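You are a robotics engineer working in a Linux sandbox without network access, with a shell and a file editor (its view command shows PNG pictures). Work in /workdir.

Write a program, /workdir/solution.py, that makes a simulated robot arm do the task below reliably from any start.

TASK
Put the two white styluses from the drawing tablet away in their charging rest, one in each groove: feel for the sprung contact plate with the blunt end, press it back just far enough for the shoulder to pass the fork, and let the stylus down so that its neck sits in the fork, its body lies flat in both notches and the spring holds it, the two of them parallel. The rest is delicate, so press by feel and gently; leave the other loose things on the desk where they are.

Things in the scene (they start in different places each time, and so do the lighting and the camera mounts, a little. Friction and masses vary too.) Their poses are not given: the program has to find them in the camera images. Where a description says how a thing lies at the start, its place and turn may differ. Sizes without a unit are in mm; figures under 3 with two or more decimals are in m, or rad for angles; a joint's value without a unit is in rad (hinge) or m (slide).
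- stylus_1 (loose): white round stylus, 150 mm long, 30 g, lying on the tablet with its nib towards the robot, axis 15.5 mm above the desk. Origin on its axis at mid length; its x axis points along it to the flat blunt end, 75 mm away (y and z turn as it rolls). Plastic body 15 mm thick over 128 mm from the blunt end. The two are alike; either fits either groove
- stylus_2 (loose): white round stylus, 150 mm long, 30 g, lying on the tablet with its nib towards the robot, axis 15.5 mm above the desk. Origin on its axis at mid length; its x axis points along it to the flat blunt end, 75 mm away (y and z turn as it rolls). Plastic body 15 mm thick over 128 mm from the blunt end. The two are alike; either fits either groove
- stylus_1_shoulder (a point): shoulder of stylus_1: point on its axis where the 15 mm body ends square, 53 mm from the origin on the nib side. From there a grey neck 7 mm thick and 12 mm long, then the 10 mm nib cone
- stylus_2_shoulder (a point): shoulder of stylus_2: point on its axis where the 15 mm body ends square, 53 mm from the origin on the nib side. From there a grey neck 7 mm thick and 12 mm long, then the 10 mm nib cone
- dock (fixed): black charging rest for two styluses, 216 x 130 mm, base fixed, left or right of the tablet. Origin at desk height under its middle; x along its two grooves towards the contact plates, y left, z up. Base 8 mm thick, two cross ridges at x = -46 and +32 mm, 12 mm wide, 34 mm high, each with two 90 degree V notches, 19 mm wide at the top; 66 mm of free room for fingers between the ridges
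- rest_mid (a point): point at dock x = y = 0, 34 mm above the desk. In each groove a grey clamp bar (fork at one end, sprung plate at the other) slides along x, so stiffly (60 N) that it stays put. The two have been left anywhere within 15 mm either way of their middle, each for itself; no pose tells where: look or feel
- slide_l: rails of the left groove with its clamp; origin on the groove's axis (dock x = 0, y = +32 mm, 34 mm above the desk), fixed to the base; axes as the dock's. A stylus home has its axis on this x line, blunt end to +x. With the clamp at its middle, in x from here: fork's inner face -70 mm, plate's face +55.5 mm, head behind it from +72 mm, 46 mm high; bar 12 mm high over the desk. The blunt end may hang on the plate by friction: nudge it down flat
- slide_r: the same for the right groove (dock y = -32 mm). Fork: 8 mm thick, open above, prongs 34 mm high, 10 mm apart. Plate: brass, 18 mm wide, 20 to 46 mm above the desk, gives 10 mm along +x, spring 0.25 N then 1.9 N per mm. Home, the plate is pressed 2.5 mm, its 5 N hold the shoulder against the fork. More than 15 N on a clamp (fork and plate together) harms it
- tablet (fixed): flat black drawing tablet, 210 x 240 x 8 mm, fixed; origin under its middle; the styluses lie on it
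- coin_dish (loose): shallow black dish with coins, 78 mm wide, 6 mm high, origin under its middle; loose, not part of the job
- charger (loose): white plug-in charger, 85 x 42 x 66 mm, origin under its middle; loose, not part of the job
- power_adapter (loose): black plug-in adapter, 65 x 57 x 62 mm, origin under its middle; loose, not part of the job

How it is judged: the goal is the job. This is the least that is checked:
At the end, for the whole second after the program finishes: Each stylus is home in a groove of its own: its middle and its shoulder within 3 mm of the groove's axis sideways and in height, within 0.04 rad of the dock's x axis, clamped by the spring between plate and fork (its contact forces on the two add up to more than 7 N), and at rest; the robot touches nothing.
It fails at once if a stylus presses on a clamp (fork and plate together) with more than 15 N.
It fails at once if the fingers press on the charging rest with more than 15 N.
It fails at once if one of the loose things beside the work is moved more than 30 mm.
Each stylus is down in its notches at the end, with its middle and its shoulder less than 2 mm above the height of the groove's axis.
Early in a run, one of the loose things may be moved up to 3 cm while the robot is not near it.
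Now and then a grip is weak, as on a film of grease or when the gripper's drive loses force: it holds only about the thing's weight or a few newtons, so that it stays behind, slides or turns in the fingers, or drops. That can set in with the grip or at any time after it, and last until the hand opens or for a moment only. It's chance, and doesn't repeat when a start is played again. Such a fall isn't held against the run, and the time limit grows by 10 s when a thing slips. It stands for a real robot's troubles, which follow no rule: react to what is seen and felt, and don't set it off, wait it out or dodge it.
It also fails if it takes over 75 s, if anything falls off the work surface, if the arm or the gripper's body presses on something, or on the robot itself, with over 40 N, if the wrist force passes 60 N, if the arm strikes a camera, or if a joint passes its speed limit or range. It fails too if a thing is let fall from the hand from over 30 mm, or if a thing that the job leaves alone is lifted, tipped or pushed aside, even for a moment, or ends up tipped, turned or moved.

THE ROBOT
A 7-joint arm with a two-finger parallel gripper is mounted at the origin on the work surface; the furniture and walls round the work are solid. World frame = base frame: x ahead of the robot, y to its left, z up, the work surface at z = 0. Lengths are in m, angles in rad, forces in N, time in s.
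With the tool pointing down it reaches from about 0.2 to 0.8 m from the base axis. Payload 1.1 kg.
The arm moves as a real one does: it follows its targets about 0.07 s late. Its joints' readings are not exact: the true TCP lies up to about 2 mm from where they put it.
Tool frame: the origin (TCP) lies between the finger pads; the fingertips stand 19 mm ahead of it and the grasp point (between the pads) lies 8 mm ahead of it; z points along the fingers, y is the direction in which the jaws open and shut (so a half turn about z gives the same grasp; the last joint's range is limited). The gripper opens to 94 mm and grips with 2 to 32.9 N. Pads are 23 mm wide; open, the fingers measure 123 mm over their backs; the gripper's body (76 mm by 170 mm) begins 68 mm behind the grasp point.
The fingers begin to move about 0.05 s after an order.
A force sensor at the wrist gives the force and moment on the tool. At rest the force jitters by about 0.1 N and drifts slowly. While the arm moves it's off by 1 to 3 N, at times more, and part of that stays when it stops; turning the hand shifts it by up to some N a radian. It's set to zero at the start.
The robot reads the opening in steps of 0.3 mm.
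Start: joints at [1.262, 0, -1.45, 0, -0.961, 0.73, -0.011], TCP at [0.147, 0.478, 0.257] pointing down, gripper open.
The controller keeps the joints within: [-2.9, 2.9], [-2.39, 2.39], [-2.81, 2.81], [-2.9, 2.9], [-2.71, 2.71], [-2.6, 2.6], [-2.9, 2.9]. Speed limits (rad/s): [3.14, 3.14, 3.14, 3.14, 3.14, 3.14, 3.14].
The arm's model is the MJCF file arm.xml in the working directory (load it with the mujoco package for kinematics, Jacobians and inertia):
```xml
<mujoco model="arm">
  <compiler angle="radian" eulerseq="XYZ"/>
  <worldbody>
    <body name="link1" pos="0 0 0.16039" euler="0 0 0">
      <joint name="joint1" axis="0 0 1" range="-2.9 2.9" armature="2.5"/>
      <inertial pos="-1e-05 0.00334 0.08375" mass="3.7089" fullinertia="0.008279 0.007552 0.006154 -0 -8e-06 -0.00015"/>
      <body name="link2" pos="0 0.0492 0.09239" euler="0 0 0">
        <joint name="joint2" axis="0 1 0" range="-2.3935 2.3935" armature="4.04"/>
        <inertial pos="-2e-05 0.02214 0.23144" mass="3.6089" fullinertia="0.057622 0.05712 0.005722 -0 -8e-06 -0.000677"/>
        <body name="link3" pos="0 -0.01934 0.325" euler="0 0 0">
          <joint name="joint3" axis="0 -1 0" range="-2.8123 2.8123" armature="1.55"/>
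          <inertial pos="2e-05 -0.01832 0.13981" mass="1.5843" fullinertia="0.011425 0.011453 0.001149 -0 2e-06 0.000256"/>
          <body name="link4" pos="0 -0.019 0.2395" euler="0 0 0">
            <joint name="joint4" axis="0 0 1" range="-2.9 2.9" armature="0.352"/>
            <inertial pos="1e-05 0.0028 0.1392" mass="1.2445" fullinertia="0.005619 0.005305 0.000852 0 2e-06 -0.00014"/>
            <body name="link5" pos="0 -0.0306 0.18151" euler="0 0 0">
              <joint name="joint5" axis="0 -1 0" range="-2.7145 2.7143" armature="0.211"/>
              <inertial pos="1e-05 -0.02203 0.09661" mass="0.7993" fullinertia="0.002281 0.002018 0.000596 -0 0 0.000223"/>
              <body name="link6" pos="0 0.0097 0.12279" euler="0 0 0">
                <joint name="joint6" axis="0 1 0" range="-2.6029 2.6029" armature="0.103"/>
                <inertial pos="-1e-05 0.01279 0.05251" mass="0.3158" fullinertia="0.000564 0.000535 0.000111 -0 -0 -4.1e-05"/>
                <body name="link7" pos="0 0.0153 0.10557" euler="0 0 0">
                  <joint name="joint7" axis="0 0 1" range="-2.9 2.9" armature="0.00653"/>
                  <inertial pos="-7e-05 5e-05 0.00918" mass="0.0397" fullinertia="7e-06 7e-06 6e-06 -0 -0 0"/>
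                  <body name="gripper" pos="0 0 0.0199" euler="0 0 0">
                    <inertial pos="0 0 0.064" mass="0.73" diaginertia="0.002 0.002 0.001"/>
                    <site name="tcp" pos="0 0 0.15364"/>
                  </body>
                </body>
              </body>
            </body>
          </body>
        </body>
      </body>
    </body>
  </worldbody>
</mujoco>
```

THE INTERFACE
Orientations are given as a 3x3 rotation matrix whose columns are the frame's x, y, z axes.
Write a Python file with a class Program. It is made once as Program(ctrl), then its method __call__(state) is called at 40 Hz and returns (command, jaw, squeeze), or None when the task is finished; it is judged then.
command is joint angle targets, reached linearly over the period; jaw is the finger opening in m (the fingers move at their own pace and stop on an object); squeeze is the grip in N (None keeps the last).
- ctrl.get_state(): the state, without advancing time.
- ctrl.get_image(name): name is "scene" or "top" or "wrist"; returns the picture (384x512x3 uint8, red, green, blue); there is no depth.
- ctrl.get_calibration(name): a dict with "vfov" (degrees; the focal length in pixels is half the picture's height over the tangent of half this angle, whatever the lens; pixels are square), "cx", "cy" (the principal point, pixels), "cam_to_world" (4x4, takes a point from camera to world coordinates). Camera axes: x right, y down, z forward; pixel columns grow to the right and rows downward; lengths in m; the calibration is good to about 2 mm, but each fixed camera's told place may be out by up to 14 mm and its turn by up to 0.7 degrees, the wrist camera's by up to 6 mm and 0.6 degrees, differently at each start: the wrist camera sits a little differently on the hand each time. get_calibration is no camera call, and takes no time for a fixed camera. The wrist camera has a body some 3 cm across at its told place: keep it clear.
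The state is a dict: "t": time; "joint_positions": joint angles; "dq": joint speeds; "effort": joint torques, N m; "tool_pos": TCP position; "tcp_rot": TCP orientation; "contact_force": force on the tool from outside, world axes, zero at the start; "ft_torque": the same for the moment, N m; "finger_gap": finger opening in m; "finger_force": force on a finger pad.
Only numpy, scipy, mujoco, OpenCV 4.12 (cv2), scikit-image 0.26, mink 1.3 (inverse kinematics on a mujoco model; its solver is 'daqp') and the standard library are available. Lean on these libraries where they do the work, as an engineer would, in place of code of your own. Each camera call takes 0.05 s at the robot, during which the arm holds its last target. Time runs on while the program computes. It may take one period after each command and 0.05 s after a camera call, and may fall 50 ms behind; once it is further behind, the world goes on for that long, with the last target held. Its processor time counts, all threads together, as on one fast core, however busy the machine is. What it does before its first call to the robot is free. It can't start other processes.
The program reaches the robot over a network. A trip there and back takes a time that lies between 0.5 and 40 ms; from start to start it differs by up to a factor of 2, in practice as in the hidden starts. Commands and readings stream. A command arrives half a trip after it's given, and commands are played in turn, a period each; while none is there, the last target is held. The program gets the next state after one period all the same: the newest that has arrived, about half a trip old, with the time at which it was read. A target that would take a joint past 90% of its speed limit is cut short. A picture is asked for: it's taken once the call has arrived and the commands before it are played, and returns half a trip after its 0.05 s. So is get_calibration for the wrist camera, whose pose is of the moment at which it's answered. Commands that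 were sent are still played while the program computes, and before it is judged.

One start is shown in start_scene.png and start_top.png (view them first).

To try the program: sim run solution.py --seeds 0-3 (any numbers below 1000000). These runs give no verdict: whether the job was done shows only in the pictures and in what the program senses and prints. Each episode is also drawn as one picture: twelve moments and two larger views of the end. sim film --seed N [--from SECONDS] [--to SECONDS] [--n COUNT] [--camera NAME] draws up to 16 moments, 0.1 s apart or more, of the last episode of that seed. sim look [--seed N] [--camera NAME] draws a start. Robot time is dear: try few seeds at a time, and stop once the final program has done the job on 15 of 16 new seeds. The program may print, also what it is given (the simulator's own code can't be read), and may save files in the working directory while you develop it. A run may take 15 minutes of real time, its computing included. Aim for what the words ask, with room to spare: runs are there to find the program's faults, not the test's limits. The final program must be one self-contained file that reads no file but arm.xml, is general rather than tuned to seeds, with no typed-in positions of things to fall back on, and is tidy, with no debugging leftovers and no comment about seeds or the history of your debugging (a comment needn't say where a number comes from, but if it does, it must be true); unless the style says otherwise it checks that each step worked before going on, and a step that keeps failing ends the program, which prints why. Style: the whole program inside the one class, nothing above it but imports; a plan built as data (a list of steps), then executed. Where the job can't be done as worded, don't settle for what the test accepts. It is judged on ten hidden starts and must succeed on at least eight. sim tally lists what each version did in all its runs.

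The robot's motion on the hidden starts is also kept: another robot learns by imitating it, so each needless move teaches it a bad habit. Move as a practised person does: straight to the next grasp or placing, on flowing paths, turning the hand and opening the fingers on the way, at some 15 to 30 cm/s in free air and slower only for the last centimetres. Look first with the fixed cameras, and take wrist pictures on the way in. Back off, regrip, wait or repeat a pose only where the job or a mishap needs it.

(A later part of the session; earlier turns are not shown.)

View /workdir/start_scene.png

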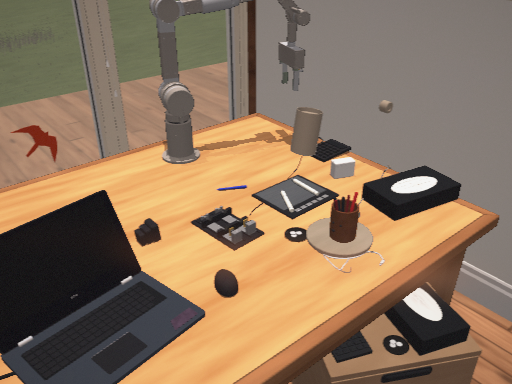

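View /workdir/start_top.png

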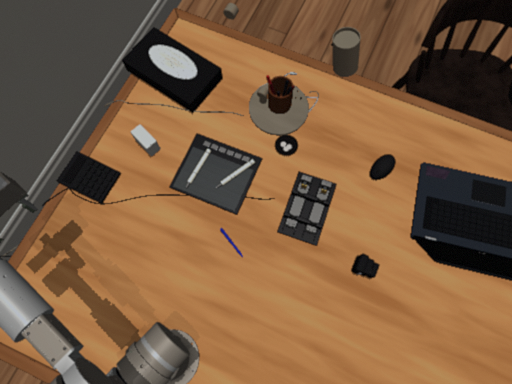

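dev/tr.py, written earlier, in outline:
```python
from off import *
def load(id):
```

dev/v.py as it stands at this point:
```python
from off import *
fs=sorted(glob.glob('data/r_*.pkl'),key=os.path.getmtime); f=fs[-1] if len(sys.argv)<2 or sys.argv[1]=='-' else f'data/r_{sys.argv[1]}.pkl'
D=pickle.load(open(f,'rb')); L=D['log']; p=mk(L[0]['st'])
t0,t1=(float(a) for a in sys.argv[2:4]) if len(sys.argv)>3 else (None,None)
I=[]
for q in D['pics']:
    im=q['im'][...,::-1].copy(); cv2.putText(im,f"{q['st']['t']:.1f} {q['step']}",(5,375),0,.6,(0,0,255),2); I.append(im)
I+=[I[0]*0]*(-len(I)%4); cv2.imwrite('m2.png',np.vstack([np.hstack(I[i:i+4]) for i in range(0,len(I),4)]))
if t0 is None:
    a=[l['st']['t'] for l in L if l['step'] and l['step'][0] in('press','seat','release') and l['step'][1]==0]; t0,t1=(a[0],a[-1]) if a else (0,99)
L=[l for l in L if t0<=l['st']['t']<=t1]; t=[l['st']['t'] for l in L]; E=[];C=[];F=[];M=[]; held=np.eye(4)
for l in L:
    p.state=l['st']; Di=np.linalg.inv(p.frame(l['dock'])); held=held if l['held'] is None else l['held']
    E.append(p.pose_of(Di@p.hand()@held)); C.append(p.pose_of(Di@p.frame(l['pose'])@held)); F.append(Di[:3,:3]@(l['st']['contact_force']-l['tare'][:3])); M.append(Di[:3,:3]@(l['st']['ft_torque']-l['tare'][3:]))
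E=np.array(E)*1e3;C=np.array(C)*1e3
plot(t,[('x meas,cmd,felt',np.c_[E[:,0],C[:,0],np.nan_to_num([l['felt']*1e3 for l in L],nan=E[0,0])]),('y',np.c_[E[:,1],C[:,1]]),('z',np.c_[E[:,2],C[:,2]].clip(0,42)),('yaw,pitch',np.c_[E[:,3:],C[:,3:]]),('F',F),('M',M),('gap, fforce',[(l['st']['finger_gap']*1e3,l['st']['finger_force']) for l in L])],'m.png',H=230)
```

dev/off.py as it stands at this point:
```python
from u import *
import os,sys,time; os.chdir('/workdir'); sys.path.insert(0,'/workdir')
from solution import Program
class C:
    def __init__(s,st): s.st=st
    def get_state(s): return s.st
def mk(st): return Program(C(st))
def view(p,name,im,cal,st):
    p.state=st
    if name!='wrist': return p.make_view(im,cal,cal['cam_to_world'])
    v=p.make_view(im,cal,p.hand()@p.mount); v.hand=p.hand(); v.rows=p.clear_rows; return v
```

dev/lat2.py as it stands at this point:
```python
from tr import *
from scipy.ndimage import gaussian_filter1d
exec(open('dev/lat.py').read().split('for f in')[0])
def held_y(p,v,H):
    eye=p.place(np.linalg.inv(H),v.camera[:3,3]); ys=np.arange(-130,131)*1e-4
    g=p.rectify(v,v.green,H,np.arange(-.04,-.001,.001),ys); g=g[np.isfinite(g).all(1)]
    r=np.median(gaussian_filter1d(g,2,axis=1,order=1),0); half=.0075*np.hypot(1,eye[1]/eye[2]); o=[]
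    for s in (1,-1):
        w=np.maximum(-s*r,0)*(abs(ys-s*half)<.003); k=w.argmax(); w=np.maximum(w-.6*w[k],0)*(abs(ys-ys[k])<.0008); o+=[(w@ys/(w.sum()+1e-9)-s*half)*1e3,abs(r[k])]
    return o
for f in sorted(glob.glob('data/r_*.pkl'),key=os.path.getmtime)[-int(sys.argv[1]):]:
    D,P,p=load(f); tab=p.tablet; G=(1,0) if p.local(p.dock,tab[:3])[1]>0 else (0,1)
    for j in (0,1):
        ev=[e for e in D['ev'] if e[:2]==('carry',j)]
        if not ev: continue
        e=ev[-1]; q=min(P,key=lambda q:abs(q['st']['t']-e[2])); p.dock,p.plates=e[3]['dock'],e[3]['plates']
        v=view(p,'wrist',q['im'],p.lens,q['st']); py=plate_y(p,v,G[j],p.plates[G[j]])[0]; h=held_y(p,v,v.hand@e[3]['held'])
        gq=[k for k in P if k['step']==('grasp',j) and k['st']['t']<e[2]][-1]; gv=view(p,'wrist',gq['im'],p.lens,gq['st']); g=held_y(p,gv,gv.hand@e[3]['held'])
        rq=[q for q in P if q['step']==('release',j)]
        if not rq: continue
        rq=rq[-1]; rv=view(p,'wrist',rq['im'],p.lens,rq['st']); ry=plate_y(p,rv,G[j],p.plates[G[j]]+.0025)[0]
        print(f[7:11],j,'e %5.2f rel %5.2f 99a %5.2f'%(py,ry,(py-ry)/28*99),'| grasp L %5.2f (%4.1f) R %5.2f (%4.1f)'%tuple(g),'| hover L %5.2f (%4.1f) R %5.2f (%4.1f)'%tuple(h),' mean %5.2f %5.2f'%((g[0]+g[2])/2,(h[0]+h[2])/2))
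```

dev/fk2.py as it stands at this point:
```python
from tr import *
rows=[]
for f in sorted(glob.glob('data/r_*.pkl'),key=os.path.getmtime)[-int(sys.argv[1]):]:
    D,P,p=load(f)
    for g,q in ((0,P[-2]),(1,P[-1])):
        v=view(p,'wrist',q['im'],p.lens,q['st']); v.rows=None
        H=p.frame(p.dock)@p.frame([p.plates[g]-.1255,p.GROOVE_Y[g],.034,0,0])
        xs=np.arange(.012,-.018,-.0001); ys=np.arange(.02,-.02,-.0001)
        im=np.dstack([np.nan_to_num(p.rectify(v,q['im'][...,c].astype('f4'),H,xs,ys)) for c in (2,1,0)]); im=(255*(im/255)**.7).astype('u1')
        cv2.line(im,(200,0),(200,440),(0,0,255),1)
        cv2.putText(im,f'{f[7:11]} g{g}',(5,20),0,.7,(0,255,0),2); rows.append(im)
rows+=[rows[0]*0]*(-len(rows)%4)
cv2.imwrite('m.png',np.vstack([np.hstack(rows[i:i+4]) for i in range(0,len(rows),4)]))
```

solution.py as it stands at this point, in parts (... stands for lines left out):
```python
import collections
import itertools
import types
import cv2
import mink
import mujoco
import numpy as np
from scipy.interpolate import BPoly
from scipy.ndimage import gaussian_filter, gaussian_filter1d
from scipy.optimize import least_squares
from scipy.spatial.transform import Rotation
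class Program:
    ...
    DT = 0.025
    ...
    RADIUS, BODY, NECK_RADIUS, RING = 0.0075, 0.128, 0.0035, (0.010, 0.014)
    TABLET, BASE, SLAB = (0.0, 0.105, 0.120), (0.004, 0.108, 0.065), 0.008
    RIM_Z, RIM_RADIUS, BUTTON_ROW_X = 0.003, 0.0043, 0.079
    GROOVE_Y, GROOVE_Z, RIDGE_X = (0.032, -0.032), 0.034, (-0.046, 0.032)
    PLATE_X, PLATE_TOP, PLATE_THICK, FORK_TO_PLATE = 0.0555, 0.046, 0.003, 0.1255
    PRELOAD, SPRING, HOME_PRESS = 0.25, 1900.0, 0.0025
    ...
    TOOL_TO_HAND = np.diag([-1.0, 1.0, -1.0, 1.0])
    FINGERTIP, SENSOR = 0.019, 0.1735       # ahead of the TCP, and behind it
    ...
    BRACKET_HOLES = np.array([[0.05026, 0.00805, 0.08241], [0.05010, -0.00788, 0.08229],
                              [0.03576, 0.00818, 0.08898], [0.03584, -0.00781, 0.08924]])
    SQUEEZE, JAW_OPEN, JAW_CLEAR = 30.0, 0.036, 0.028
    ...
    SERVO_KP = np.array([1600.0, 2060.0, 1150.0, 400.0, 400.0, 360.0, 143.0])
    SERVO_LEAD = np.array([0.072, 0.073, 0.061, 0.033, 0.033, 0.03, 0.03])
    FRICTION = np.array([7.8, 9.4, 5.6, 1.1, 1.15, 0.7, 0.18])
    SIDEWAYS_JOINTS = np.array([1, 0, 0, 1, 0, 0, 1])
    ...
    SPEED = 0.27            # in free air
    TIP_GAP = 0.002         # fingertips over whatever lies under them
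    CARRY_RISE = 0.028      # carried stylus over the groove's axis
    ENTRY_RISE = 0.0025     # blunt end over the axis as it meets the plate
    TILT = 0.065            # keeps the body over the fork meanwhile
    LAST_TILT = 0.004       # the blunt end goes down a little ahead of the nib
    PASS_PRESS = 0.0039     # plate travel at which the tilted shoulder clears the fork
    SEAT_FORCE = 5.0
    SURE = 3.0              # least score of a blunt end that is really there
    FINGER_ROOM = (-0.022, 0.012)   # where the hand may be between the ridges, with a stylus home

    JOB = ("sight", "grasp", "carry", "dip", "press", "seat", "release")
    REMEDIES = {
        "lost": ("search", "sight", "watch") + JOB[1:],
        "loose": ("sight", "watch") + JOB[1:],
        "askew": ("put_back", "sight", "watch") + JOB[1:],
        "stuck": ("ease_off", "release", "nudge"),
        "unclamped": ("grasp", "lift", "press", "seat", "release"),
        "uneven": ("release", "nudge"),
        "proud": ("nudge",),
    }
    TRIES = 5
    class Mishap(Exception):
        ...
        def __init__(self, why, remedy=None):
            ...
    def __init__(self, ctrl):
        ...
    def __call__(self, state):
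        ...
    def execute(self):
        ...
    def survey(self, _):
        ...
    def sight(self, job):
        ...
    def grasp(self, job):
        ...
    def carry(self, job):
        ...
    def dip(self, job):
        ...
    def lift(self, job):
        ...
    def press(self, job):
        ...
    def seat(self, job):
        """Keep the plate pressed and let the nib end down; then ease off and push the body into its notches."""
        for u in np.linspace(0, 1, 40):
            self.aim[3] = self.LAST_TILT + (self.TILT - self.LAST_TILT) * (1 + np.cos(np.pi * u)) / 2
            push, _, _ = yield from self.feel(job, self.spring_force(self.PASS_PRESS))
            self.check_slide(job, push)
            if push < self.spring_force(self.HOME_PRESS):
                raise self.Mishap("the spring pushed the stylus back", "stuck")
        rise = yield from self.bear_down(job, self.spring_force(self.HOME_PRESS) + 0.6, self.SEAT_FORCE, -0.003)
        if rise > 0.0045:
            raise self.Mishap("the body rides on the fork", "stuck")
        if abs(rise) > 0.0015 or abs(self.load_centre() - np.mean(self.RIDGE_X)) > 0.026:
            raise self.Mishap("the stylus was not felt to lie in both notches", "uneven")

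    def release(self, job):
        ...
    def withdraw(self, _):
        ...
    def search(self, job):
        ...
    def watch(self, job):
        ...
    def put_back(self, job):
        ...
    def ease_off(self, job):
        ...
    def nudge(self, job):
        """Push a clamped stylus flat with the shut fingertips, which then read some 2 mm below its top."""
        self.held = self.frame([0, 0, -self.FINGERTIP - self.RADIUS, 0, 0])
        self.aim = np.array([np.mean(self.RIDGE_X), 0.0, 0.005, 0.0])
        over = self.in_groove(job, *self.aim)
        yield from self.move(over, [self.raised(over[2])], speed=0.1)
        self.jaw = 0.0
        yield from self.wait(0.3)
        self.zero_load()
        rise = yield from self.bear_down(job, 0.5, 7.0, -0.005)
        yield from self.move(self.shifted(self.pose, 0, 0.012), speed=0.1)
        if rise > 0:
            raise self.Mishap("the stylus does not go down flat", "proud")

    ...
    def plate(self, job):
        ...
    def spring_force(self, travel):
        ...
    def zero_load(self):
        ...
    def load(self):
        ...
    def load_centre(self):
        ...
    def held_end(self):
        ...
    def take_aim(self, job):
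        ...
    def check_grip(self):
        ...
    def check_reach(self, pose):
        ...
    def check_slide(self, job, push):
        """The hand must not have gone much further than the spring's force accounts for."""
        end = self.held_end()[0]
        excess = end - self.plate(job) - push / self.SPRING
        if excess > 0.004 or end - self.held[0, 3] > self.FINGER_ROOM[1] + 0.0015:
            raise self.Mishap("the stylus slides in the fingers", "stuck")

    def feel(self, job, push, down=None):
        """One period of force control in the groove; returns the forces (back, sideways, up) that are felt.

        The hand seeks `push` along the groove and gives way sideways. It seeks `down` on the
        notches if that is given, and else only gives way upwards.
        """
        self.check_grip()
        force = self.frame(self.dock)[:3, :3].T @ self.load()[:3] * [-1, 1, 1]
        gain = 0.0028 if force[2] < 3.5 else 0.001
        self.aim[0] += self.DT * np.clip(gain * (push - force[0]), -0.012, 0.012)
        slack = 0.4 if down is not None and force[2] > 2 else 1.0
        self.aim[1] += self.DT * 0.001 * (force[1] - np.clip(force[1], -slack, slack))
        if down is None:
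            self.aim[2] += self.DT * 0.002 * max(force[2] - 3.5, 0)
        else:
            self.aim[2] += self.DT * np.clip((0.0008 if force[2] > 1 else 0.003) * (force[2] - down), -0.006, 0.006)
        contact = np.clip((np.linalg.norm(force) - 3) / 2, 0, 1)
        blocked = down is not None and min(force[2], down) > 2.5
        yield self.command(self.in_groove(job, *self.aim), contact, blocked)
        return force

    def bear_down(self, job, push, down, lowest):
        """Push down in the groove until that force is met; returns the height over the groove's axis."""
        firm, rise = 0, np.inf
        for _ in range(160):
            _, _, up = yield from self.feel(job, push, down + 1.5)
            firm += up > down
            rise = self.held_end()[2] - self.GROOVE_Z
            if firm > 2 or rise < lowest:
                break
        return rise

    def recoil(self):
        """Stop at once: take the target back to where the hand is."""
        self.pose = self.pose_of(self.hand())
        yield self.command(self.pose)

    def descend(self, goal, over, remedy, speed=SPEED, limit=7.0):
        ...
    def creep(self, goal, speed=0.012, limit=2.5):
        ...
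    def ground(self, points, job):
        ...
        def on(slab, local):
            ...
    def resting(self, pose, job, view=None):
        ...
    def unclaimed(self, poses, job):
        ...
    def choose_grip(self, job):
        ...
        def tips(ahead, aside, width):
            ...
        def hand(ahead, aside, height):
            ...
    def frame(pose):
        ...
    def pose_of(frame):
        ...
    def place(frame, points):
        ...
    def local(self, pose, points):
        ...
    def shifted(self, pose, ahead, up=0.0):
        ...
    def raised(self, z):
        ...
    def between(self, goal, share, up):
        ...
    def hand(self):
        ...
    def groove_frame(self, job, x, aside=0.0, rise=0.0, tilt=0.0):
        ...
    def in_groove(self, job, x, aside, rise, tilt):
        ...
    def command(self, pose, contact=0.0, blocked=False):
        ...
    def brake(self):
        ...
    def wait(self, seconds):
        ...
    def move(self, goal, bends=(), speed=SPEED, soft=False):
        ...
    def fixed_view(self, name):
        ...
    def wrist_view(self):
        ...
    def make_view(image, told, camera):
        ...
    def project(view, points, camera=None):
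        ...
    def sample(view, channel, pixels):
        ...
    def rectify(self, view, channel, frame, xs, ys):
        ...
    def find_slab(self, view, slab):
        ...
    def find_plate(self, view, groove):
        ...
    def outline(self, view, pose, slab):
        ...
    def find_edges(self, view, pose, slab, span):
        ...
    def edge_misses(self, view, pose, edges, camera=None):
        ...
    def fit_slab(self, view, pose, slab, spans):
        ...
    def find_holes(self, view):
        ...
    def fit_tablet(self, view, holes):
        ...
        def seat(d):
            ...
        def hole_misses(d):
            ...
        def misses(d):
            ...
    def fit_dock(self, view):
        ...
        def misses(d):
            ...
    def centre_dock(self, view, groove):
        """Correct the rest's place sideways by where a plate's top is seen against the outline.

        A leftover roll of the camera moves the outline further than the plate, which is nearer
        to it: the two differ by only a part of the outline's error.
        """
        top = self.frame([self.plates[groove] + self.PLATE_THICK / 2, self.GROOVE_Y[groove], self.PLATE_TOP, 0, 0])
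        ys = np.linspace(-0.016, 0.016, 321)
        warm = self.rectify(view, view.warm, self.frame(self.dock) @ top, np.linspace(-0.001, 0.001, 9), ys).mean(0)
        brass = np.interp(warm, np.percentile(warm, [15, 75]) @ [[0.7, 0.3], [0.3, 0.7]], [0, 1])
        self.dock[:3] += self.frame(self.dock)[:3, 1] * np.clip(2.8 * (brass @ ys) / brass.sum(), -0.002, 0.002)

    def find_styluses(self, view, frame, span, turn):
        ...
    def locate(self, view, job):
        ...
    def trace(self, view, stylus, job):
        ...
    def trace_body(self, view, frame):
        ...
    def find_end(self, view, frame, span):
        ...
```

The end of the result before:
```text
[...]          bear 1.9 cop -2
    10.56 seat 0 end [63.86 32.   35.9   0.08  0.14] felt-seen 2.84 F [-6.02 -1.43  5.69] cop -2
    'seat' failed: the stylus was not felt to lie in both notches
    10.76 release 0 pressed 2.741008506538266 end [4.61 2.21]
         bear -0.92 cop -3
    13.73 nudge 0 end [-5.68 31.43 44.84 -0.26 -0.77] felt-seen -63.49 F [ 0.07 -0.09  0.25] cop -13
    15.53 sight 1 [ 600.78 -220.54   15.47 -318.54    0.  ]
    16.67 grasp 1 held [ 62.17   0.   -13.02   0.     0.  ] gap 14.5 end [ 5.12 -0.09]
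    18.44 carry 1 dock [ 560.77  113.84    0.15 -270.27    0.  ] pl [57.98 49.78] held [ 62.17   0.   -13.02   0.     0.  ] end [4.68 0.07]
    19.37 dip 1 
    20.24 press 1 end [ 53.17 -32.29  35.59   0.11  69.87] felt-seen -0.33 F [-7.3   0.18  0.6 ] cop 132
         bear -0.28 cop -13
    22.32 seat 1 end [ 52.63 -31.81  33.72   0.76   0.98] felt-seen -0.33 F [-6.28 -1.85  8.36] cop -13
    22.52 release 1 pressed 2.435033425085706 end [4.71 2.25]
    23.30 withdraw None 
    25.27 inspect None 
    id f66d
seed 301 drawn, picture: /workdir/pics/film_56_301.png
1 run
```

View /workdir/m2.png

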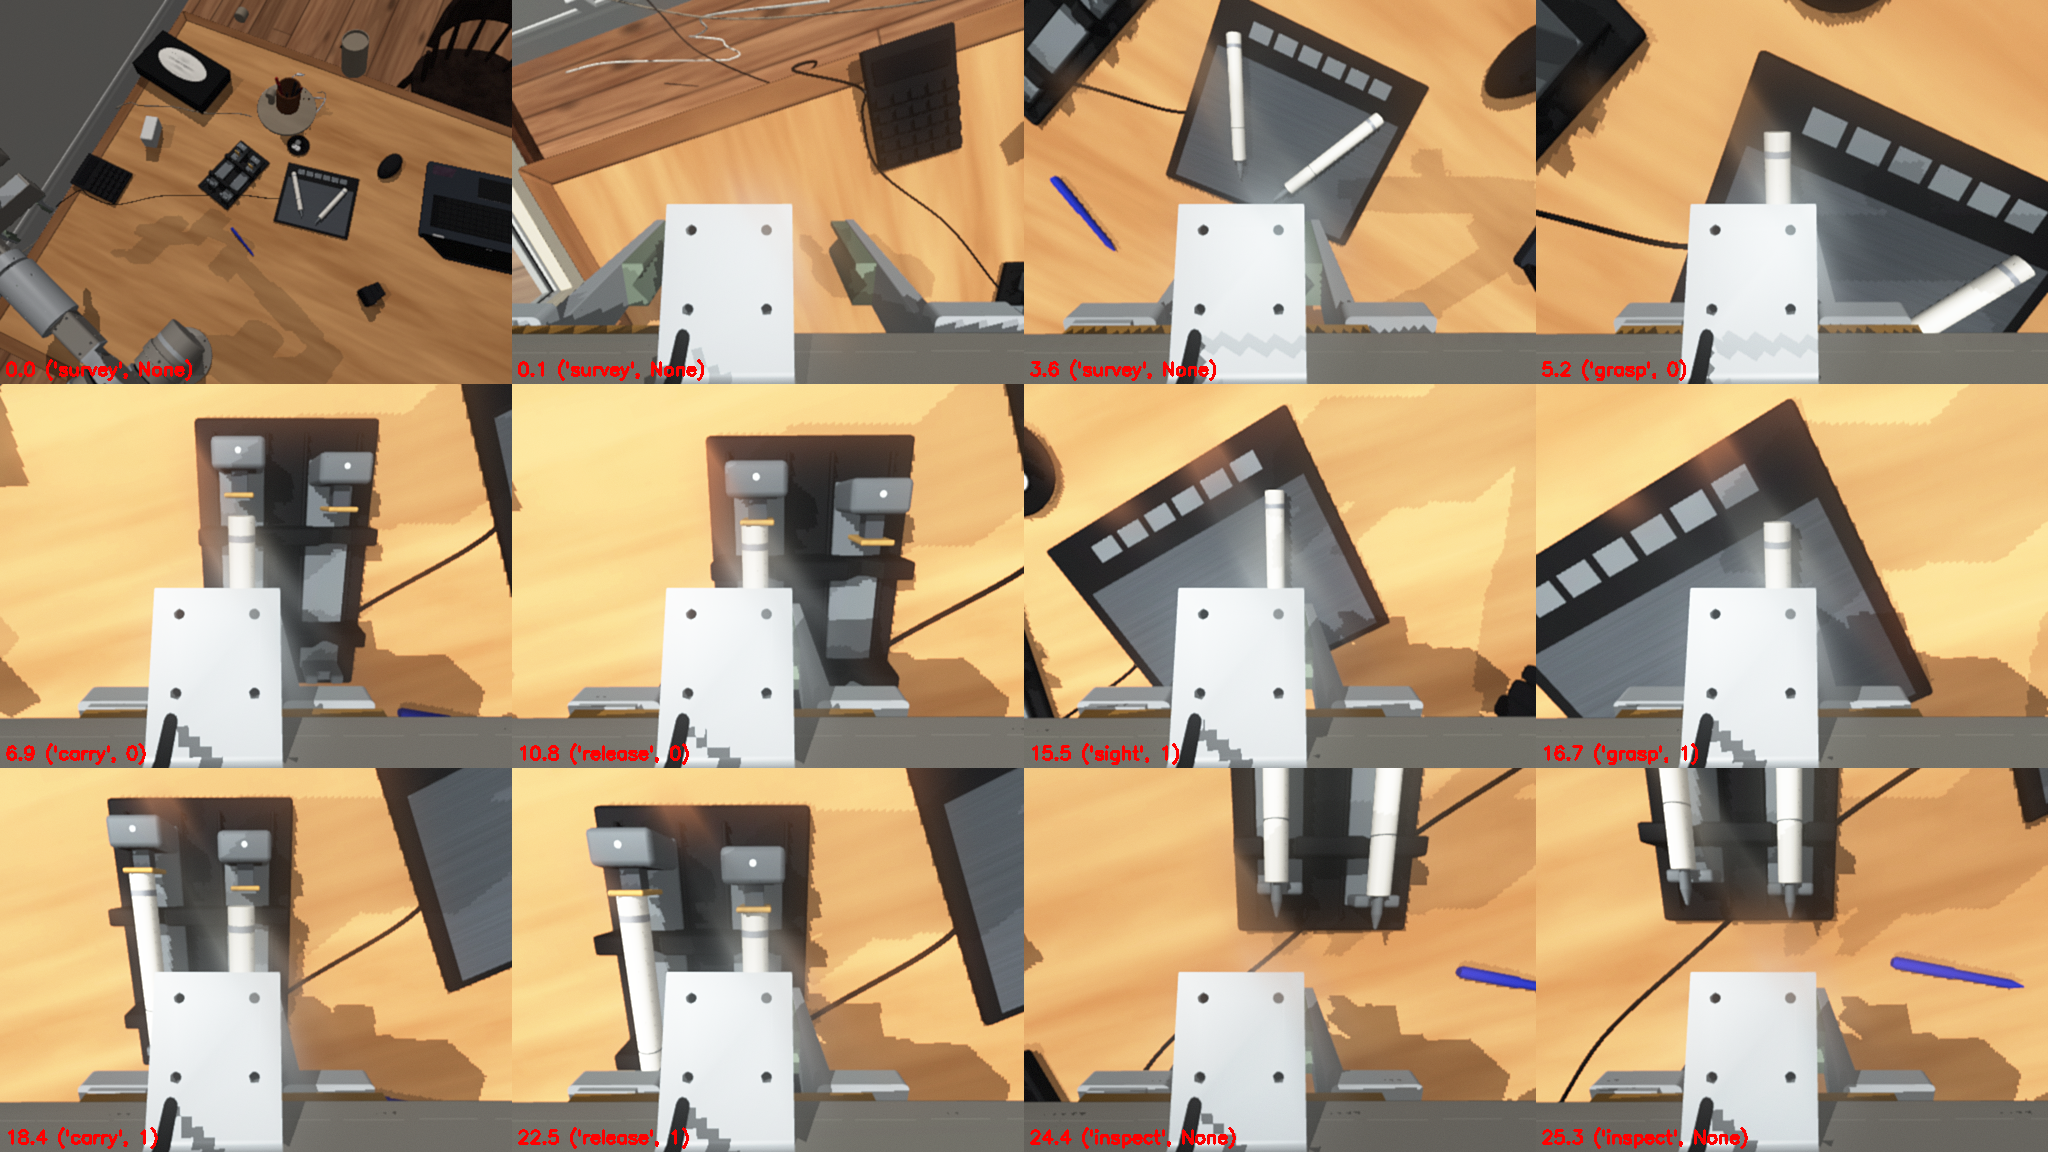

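```bash
cd /workdir; python - <<'E'
s=open('solution.py').read()
def R(a,b):
    global s
    assert s.count(a)==1,a
    s=s.replace(a,b)
R("""        brass = np.interp(warm, np.percentile(warm, [15, 75]) @ [[0.7, 0.3], [0.3, 0.7]], [0, 1])
        self.dock[:3] += self.frame(self.dock)[:3, 1] * np.clip(2.8 * (brass @ ys) / brass.sum(), -0.002, 0.002)
""","""        rise, ends = gaussian_filter1d(warm, 3, order=1), []
        for side in (1, -1):
            edge = -side * rise * (abs(ys - side * 0.009) < 0.0025)
            ends.append(np.average(ys, weights=np.maximum(edge - edge.max() / 2, 1e-9)))
        self.dock[:3] += self.frame(self.dock)[:3, 1] * np.clip(2.8 * np.mean(ends), -0.0015, 0.0015)
""")
R("""    def bear_down(self, job, push, down, lowest):
        \"\"\"Push down in the groove until that force is met; returns the height over the groove's axis.\"\"\"
        firm, rise = 0, np.inf
        for _ in range(160):
            _, _, up = yield from self.feel(job, push, down + 1.5)
            firm += up > down
            rise = self.held_end()[2] - self.GROOVE_Z
            if firm > 2 or rise < lowest:
                break
        return rise
""","""    def bear_down(self, job, push, down):
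        \"\"\"Push down in the groove until that force is met; returns the height over the groove's axis.

        While the stylus is high and pushed from one side, it rides a flank and is let slide on down.
        \"\"\"
        firm, rise = 0, np.inf
        for _ in range(200):
            _, side, up = yield from self.feel(job, push, down + 1.5)
            firm += up > down
            rise = self.held_end()[2] - self.GROOVE_Z
            centred = rise < 0.0006 or abs(side) < 0.4
            if firm > 2 and up > down and centred or firm > 60 or rise < -0.003:
                break
        return rise
""")
R("self.SEAT_FORCE, -0.003)","self.SEAT_FORCE)")
R("""        \"\"\"Push a clamped stylus flat with the shut fingertips, which then read some 2 mm below its top.\"\"\"
        self.held = self.frame([0, 0, -self.FINGERTIP - self.RADIUS, 0, 0])
        self.aim = np.array([np.mean(self.RIDGE_X), 0.0, 0.005, 0.0])
""","""        \"\"\"Push a clamped stylus flat with the shut fingertips.\"\"\"
        self.held = self.frame([0, 0, -self.NUDGE_REACH, 0, 0])
        self.aim = np.array([np.mean(self.RIDGE_X), 0.0, 0.007, 0.0])
""")
R("self.bear_down(job, 0.5, 7.0, -0.005)","self.bear_down(job, 0.5, 7.0)")
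R("        if rise > 0:\n","        if rise > 0.0018:\n")
R("    SEAT_FORCE = 5.0\n","    SEAT_FORCE = 5.0\n    NUDGE_REACH = 0.0243    # TCP over the axis of a stylus that the shut fingertips push on\n")
R("""        slack = 0.4 if down is not None and force[2] > 2 else 1.0
        self.aim[1] += self.DT * 0.001 * (force[1] - np.clip(force[1], -slack, slack))
""","""        slack = 0.2 if down is not None and force[2] > 2 else 1.0
        self.aim[1] += self.DT * np.clip(0.0012 * (force[1] - np.clip(force[1], -slack, slack)), -0.003, 0.003)
""")
open('solution.py','w').write(s)
E
cd dev; python fk2.py 1; cp ../m.png ../m3.png; cat > lat3.py <<'E'
from tr import *
exec(open('dev/lat.py').read().split('for f in')[0])
for f in sorted(glob.glob('data/r_*.pkl'),key=os.path.getmtime)[-int(sys.argv[1]):]:
    D,P,p=load(f); tab=p.tablet; G=(1,0) if p.local(p.dock,tab[:3])[1]>0 else (0,1); o=''
    for j in (0,1):
        ev=[e for e in D['ev'] if e[:2]==('carry',j)]
        if not ev: continue
        e=ev[-1]; q=min(P,key=lambda q:abs(q['st']['t']-e[2])); p.dock,p.plates=e[3]['dock'].copy(),e[3]['plates']
        v=view(p,'wrist',q['im'],p.lens,q['st']); p.fit_dock(v); py=plate_y(p,v,G[j],p.plates[G[j]])[0]; d=p.dock.copy(); p.centre_dock(v,G[j])
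        o+=' | old %5.2f new %5.2f  y %.2f'%(py*2.8,p.local(d,p.dock[:3])[1]*1e3,p.dock[1]*1e3)
    print(f[7:11],o)
E
python lat3.py 24
```

View /workdir/m3.png

```text
be59  | old  0.09 new  0.19  y 178.26 | old -0.29 new -0.25  y 177.85
844e  | old  0.34 new  0.36  y 172.38 | old  0.29 new  0.34  y 172.28
14a9  | old -0.94 new -0.88  y 157.02 | old -1.43 new -1.28  y 156.55
d21c  | old  0.79 new  0.89  y 138.62 | old  0.67 new  0.77  y 138.48
789b  | old -0.77 new -0.77  y -224.03 | old -0.39 new -0.38  y -223.55
f0ce  | old  0.96 new  0.90  y 192.56 | old  0.51 new  0.53  y 192.08
1696  | old -0.16 new -0.03  y -142.37 | old -0.43 new -0.40  y -142.58
9486  | old  0.17 new  0.25  y -197.14 | old -0.04 new -0.03  y -197.23
6828  | old -0.16 new -0.09  y 215.65 | old -0.17 new -0.03  y 215.52
d470  | old  0.43 new  0.51  y 146.95 | old  0.53 new  0.58  y 146.88
c2a6  | old  0.08 new  0.13  y -189.98 | old  0.25 new  0.25  y -189.70
81fb  | old -0.08 new -0.29  y 76.19 | old -1.21 new -1.14  y 75.59
41c5  | old -0.61 new -0.55  y 180.32 | old -0.68 new -0.61  y 180.29
278e  | old  0.15 new  0.24  y 177.77 | old -0.02 new  0.01  y 177.55
ce48  | old -0.42 new -0.35  y 157.19 | old -0.14 new -0.15  y 157.38
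7866  | old -0.55 new -0.60  y 215.65 | old -1.04 new -1.07  y 215.20
eaf6  | old  0.01 new  0.02  y 119.03 | old -0.35 new -0.34  y 118.62
d2cb  | old  0.40 new  0.36  y -226.56 | old  0.76 new  0.77  y -226.24
2443  | old -0.66 new -0.60  y 180.30 | old -0.62 new -0.51  y 180.41
271a  | old -0.67 new -0.59  y 180.29 | old -0.66 new -0.60  y 180.30
5d62  | old -0.53 new -0.56  y 215.63 | old -1.00 new -1.03  y 215.24
1aa2  | old  0.42 new  0.39  y -226.53 | old  0.91 new  0.88  y -226.11
3b5e  | old -0.98 new -0.90  y 157.00 | old -1.10 new -0.79  y 157.07
f66d  | old  3.46 new  0.34  y 114.29 | old -0.16 new  0.11  y 114.10
```

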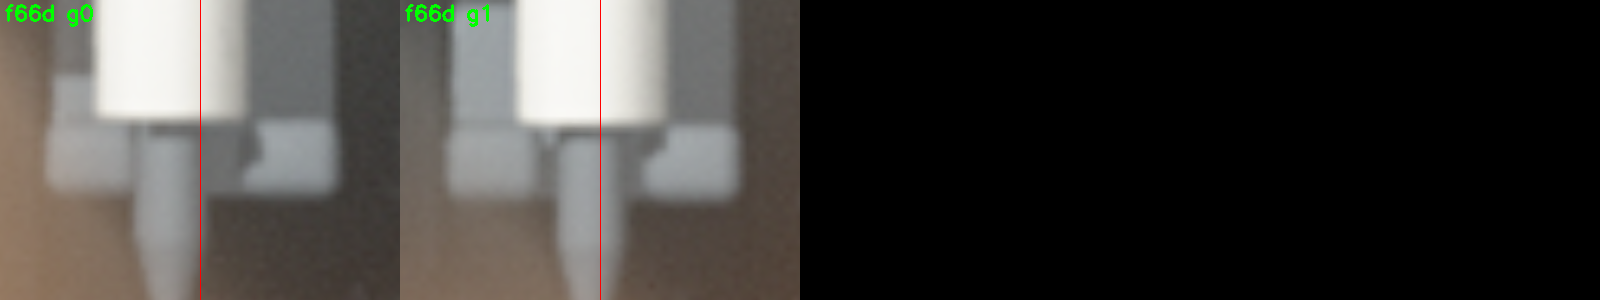

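```bash
cd /workdir; python - <<'E'
s=open('solution.py').read()
s=s.replace("self.aim = np.array([np.mean(self.RIDGE_X), 0.0, 0.007, 0.0])","self.aim = np.array([np.mean(self.RIDGE_X), self.aim[1], 0.007, 0.0])").replace("if rise > 0.0018:","if rise > 0.0015:")
open('solution.py','w').write(s)
E
cp dev/insp.py dev/off_y.py; cat >> dev/off_y.py <<'E'
def cd(s,v,g):
    Base.centre_dock(s,v,g); s.dock[:3]+=s.frame(s.dock)[:3,1]*(.002 if g==0 else -.002)
Program.centre_dock=cd
E
python dev/mk.py dev/off_y.py; sim run dev/run.py --seeds 301 | grep -E 'seed .*ran|peaks|seat|press|fail|id |WEAK|bear|release|nudge';  sim run dev/run.py --seeds 17 | grep -E 'seed .*ran|peaks|seat|press|fail|id |WEAK|bear|release|nudge'; cd dev; python fk2.py 2; cp ../m.png ../m3.png; python v.py
```

View /workdir/m3.png

View /workdir/m.png

```text
seed 301: ran (24.92 s, 0.42 s of it while the program computed)
  peaks (forces smoothed over 0.04 s; joint_speed as a share of its limit): {'wrist_N': 8.73, 'joint_speed': 0.4}
    8.78 press 0 end [61.56 31.69 35.68  0.17 69.52] felt-seen -0.15 F [-7.23  0.32  0.68] cop 150
         bear -0.34 cop -9
    11.11 seat 0 end [60.68 30.01 33.66  0.36  2.17] felt-seen 1.62 F [-2.18 -0.8   6.62] cop -9
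    11.31 release 0 pressed 2.7055858870029743 end [3.06 2.81]
    17.91 press 1 end [ 53.26 -32.26  35.58   0.1   69.98] felt-seen -0.23 F [-7.37  0.24  0.66] cop 77
         bear -0.23 cop -15
    20.61 seat 1 end [ 52.19 -30.34  33.77   0.84  -0.27] felt-seen 0.92 F [-3.13 -0.19  7.54] cop -15
    20.81 release 1 pressed 2.469565476234718 end [3.69 2.4 ]
    id 5022
seed 17: ran (24.12 s, 0.37 s of it while the program computed)
  peaks (forces smoothed over 0.04 s; joint_speed as a share of its limit): {'wrist_N': 9.13, 'joint_speed': 0.37}
    8.10 press 0 end [ 51.62 -31.7   35.63   0.06  69.84] felt-seen -0.11 F [-7.36 -0.23  1.07] cop 100
         bear 0.53 cop -6
    10.40 seat 0 end [ 51.18 -31.14  34.53  -1.22   0.85] felt-seen 0.94 F [-4.53  0.34  5.19] cop -6
    10.60 release 0 pressed 2.4092541856596332 end [4.28 2.28]
    17.32 press 1 end [44.39 32.17 35.64  0.18 69.84] felt-seen -0.49 F [-7.38 -0.43  0.69] cop 155
         bear -0.59 cop -23
    19.85 seat 1 end [43.46 29.83 33.41 -1.7  -2.04] felt-seen 2.42 F [-0.07  2.7   7.45] cop -23
    20.05 release 1 pressed 2.3542607438207868 end [4.08 2.4 ]
    id 3e28
```

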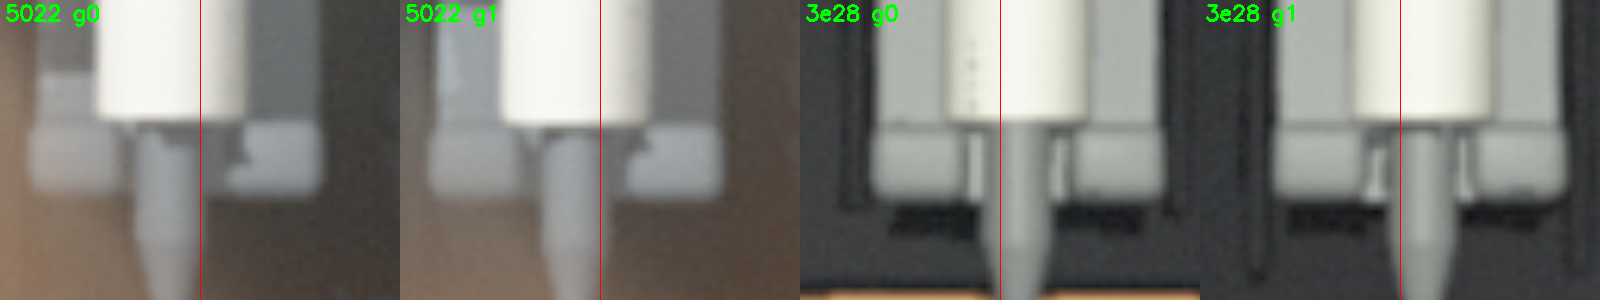

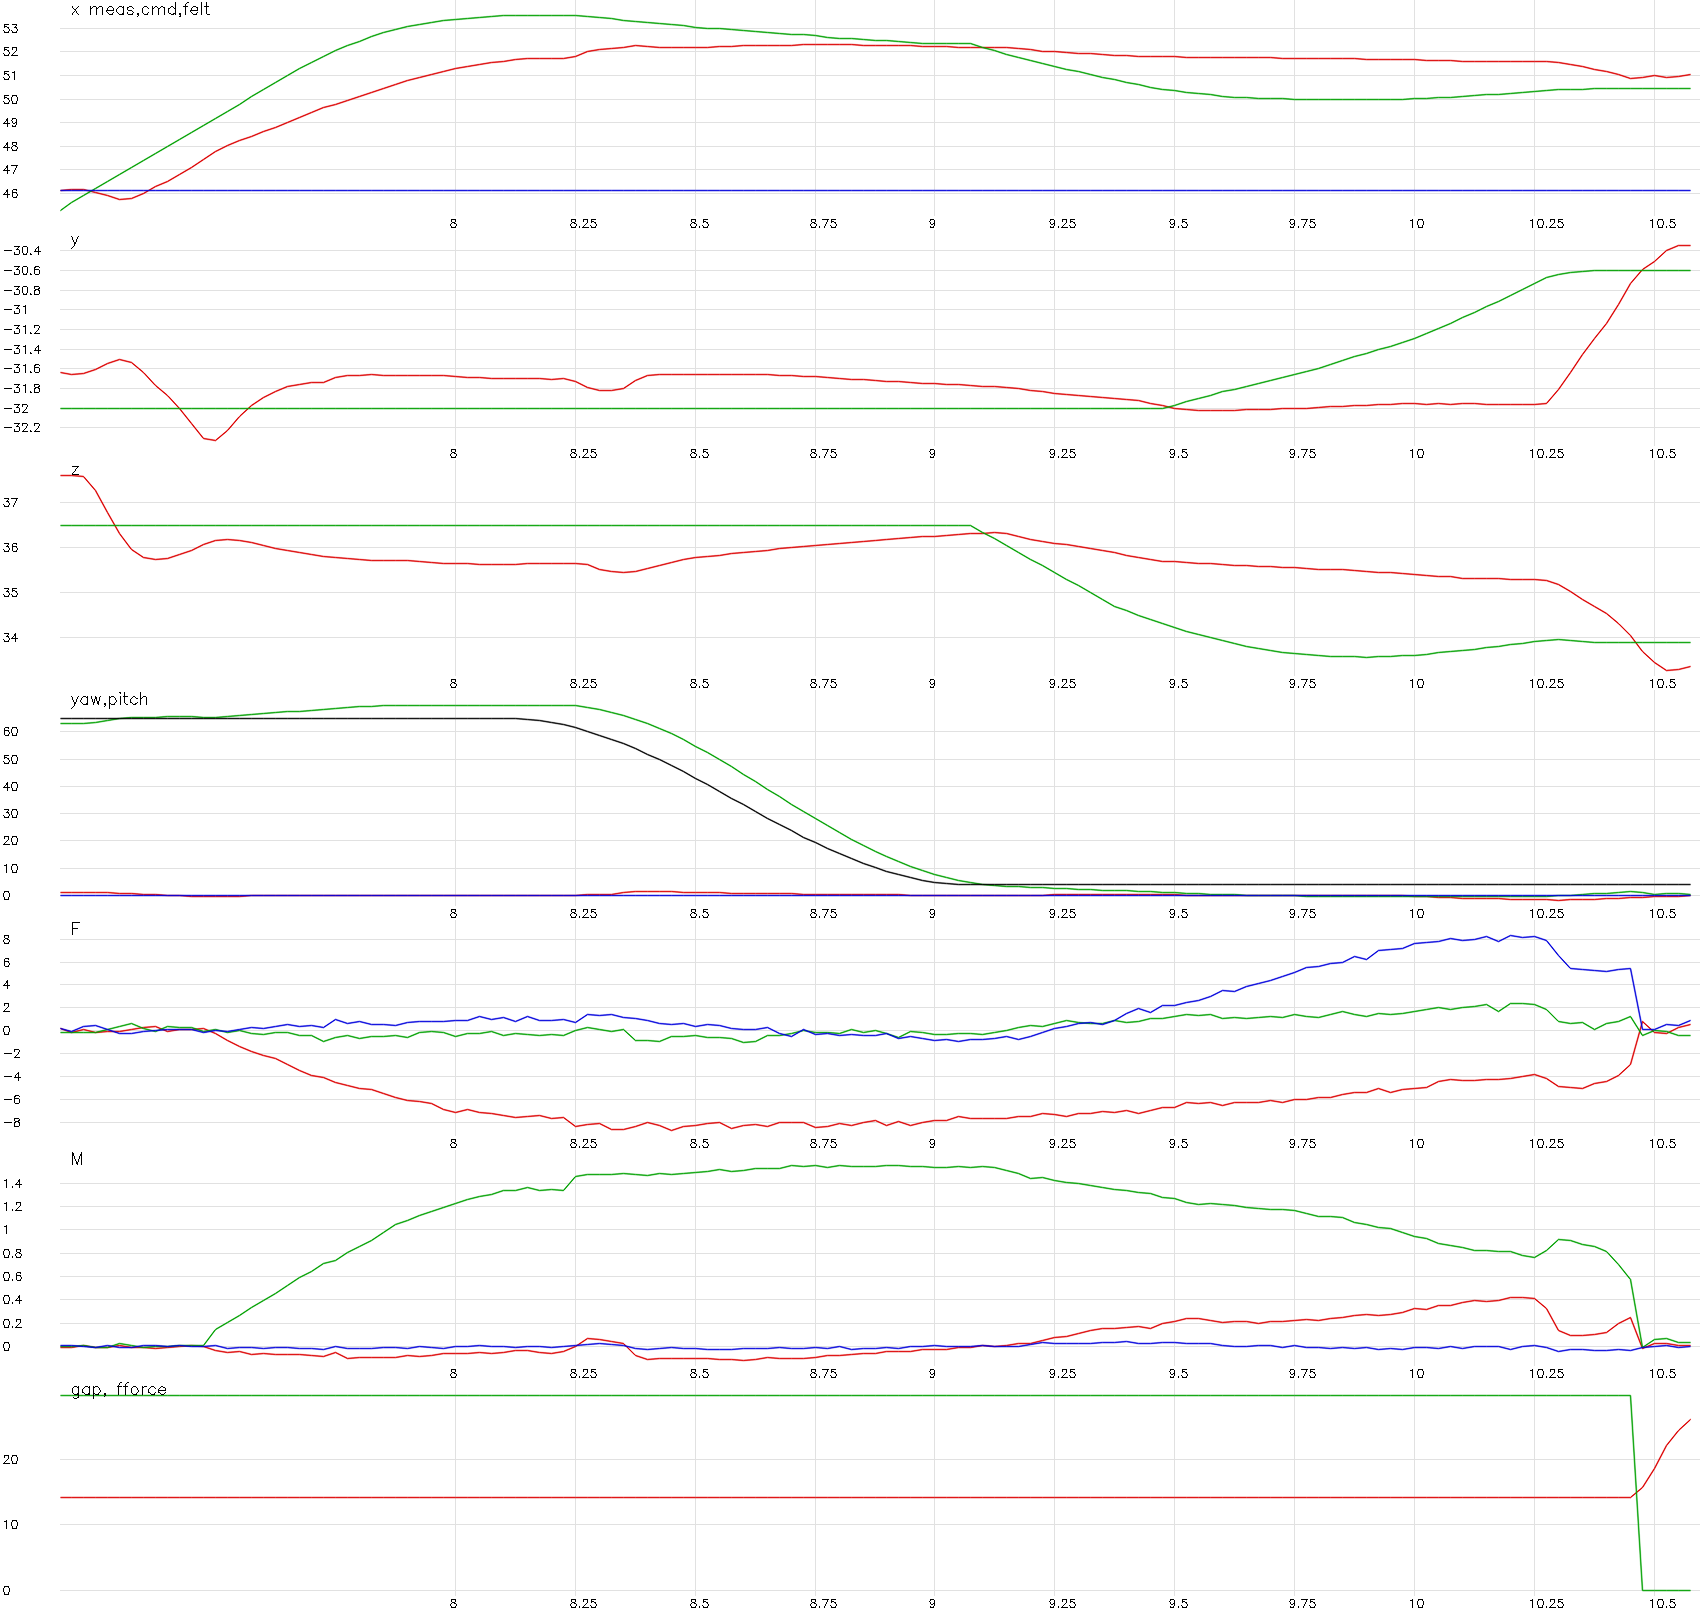

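```bash
cd /workdir; python - <<'E'
s=open('solution.py').read()
a="gain = 0.0028 if force[2] < 3.5 else 0.001"
assert a in s
s=s.replace(a,"gain = 0.0028 if force[2] < 3.5 or force[0] < push - 0.5 else 0.001")
open('solution.py','w').write(s)
E
python dev/mk.py dev/off_y.py; sim run dev/run.py --seeds 17 | grep -E 'seed .*ran|peaks|seat|press|fail|id |WEAK|bear|release|nudge'; cd dev; python - <<'E'
from off import *
D=pickle.load(open(max(glob.glob('data/r_*.pkl'),key=os.path.getmtime),'rb')); L=D['log']; p=mk(L[0]['st'])
for j in (0,1): print(np.array([p.frame(x['dock'])[:3,:3].T@(x['st']['contact_force']-x['tare'][:3]) for x in L if x['step'] in(('seat',j),('release',j))])[40::4].T.round(1))
E
```

```text
seed 17: ran (27.0 s, 0.42 s of it while the program computed)
  peaks (forces smoothed over 0.04 s; joint_speed as a share of its limit): {'wrist_N': 21.58, 'joint_speed': 0.37}
    7.97 press 0 end [ 52.98 -31.92  36.39   0.45  65.97] felt-seen 3.87 F [-2.43  0.41  0.11] cop 20
    'press' failed: the stylus slides in the fingers
    8.68 release 0 pressed 0.19221552870840597 end [ 3.44 -0.21]
    'release' failed: the spring does not hold the stylus
    10.65 press 0 end [ 51.46 -31.58  35.49   0.58  69.46] felt-seen -0.17 F [-7.22  0.12  0.27] cop 113
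         bear -0.77 cop -7
    12.97 seat 0 end [ 50.66 -30.7   33.23   0.08   1.75] felt-seen 0.41 F [-4.57  0.86  7.63] cop -7
    13.18 release 0 pressed 2.4638799459914886 end [3.98 2.47]
    19.93 press 1 end [44.46 32.18 35.57  0.14 70.07] felt-seen -0.43 F [-7.61 -0.19  0.7 ] cop 116
         bear -1.18 cop -23
    22.70 seat 1 end [43.45 29.93 32.82 -1.17  2.34] felt-seen 0.09 F [-4.71 -0.04 17.46] cop -23
    22.90 release 1 pressed 2.34931312199297 end [4.19 2.34]
    id 9b1b
[[-8.  -8.  -8.  -7.6 -7.1 -7.  -6.4 -6.5 -6.7 -6.9 -5.4 -5.1 -4.4 -5.5 -3.9 -4.5  0.7  0.3]
 [ 0.3  0.7  0.6  1.2  1.1  0.7  0.1  0.9  1.6  1.8  1.5  1.7  1.9 -0.4  0.4  1.   0.4 -0.2]
 [-1.2 -1.3 -1.2 -1.  -0.7 -0.2  0.4  2.5  5.6  8.   6.3  6.7  7.2  3.5  3.7  7.8 -0.4  0.3]]
[[-7.5 -7.9 -7.8 -7.6 -7.4 -6.4 -6.1 -5.8 -5.7 -5.5 -5.1 -5.  -5.  -4.9 -4.8 -4.9 -4.7 -4.7 -7.2 -0.3]
 [-0.7  0.1 -0.   0.5  0.4  0.   0.  -0.3 -0.4 -0.6 -1.  -0.7 -1.  -0.9 -0.8 -0.8 -0.7  0.5  1.9  0.9]
 [-0.4  0.2  0.7  1.4  1.5  2.3  3.   3.8  4.8  5.7  6.1  5.9  6.1  6.1  6.3  6.1  3.8  2.1 23.4  0.7]]
```

```bash
cd /workdir; python - <<'E'
s=open('solution.py').read()
def R(a,b):
    global s
    assert s.count(a)==1,a
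    s=s.replace(a,b)
R("def feel(self, job, push, down=None):","def feel(self, job, push, down=None, blocked=False):")
R("        blocked = down is not None and min(force[2], down) > 2.5\n","")
R("""        firm, rise = 0, np.inf
""","""        firm, rise, blocked = 0, np.inf, False
""")
R("""self.feel(job, push, down + 1.5)
""","""self.feel(job, push, down + 1.5, blocked)
            blocked = blocked or up > 2.5
""")
open('solution.py','w').write(s)
E
cat > dev/ff.py <<'E'
from off import *
for f in sorted(glob.glob('data/r_*.pkl'),key=os.path.getmtime)[-int(sys.argv[1]):]:
  D=pickle.load(open(f,'rb')); L=D['log']; p=mk(L[0]['st'])
  for j in (0,1): print(np.array([p.frame(x['dock'])[:3,:3].T@(x['st']['contact_force']-x['tare'][:3]) for x in L if x['step'] in(('seat',j),('release',j))])[40::4].T.round(1))
E
python dev/mk.py dev/off_y.py; sim run dev/run.py --seeds 17-18 | grep -E 'seed .*ran|peaks|seat|press|fail|id |WEAK|bear|release|nudge'; cd dev; python ff.py 2; python fk2.py 2
```

View /workdir/m.png

```text
seed 17: ran (24.7 s, 0.27 s of it while the program computed)
  peaks (forces smoothed over 0.04 s; joint_speed as a share of its limit): {'wrist_N': 12.67, 'joint_speed': 0.37}
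    8.00 press 0 end [ 51.54 -31.7   35.64   0.06  69.74] felt-seen -0.31 F [-7.59 -0.2   1.03] cop 151
         bear 0.15 cop -4
    10.85 seat 0 end [ 51.04 -30.85  34.15   0.14   2.12] felt-seen 0.32 F [-5.42  1.41  8.41] cop -4
    11.05 release 0 pressed 2.39528320299838 end [4.33 2.25]
    17.73 press 1 end [44.25 32.28 35.59  0.09 69.51] felt-seen -0.40 F [-7.15  0.19  0.84] cop 166
         bear -0.21 cop -23
    20.40 seat 1 end [43.47 30.34 33.79 -1.2   0.02] felt-seen 1.03 F [-2.95 -1.82 10.68] cop -23
    20.60 release 1 pressed 2.410041916179724 end [4.25 2.36]
    id 7325
seed 18: ran (24.5 s, 0.54 s of it while the program computed)
  peaks (forces smoothed over 0.04 s; joint_speed as a share of its limit): {'wrist_N': 8.61, 'joint_speed': 0.26}
    8.85 press 0 end [47.76 31.75 35.56 -0.03 69.82] felt-seen -0.23 F [-7.23  0.74  0.68] cop 95
         bear 1.43 cop -18
    11.30 seat 0 end [47.89 31.73 35.43  1.78 -1.25] felt-seen 0.64 F [-5.83  0.61  4.6 ] cop -18
    11.50 release 0 pressed 2.48204696975373 end [4.61 2.04]
    18.32 press 1 end [ 53.3  -31.73  35.44   0.97  70.59] felt-seen -0.13 F [-7.29  0.14  0.64] cop 169
         bear 1.01 cop -3
    20.15 seat 1 end [ 53.5  -31.5   35.01  -0.03  -1.5 ] felt-seen 0.82 F [-5.85 -0.34  6.08] cop -3
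    20.35 release 1 pressed 2.7469944946902567 end [4.7  2.01]
    id a241
[[-7.7 -7.3 -7.2 -7.1 -6.5 -6.4 -6.2 -5.8 -5.4 -4.9 -4.7 -4.7 -5.6 -5.3 -5.1 -5.2 -5.3 -5.3 -5.7 -5.4  0.2]
 [-0.   0.   0.9  1.   1.1  1.3  1.2  1.5  1.4  1.7  1.9  2.1 -0.1 -0.   0.3  0.1 -0.3 -0.2  0.6  2.   0.5]
 [-0.8 -0.1  0.3  1.5  2.5  3.6  4.7  5.8  6.5  7.3  7.6  7.1  4.2  3.6  3.4  2.9  3.   3.   5.  11.4  0.3]]
[[-8.4 -7.8 -8.  -7.6 -7.1 -6.3 -6.3 -5.8 -5.7 -5.1 -5.  -4.7 -5.  -4.8 -4.8 -3.5 -2.3 -2.8 -0.9]
 [ 0.3  0.9  0.9  1.3  0.7  0.2  0.1 -0.4 -0.5 -0.8 -0.9 -0.7 -0.7 -0.9 -0.5 -0.6  0.6 -1.9  0.3]
 [-0.2  0.5  1.   1.4  1.7  2.5  3.4  4.5  5.3  6.2  6.3  6.6  6.6  6.2  3.1  3.3  3.1 13.4  0.1]]
[[-8.3 -8.  -7.9 -7.5 -7.  -6.7 -6.1 -6.  -5.5 -4.8 -4.9 -5.  -4.9 -4.9 -5.4 -6.1  0.8]
 [ 0.9  0.1 -0.3 -1.  -1.4 -1.4 -1.1 -0.8 -0.9 -1.  -1.2 -1.2 -1.2 -1.5 -0.2  0.3  0.1]
 [-0.8 -0.2  0.8  1.9  2.8  3.8  4.2  5.8  6.3  6.9  6.9  7.   6.9  6.7  6.   4.5  1.1]]
[[-7.7 -7.5 -7.4 -7.5 -7.1 -7.2 -6.3 -6.2 -5.8 -0.1  0.4]
 [ 0.8  0.6  0.3 -0.3 -0.1 -0.  -0.2  0.  -0.3 -0.2 -0.3]
 [-1.1 -0.6 -0.3  1.   1.8  2.7  3.4  4.4  5.7 -0.1  0.4]]
```

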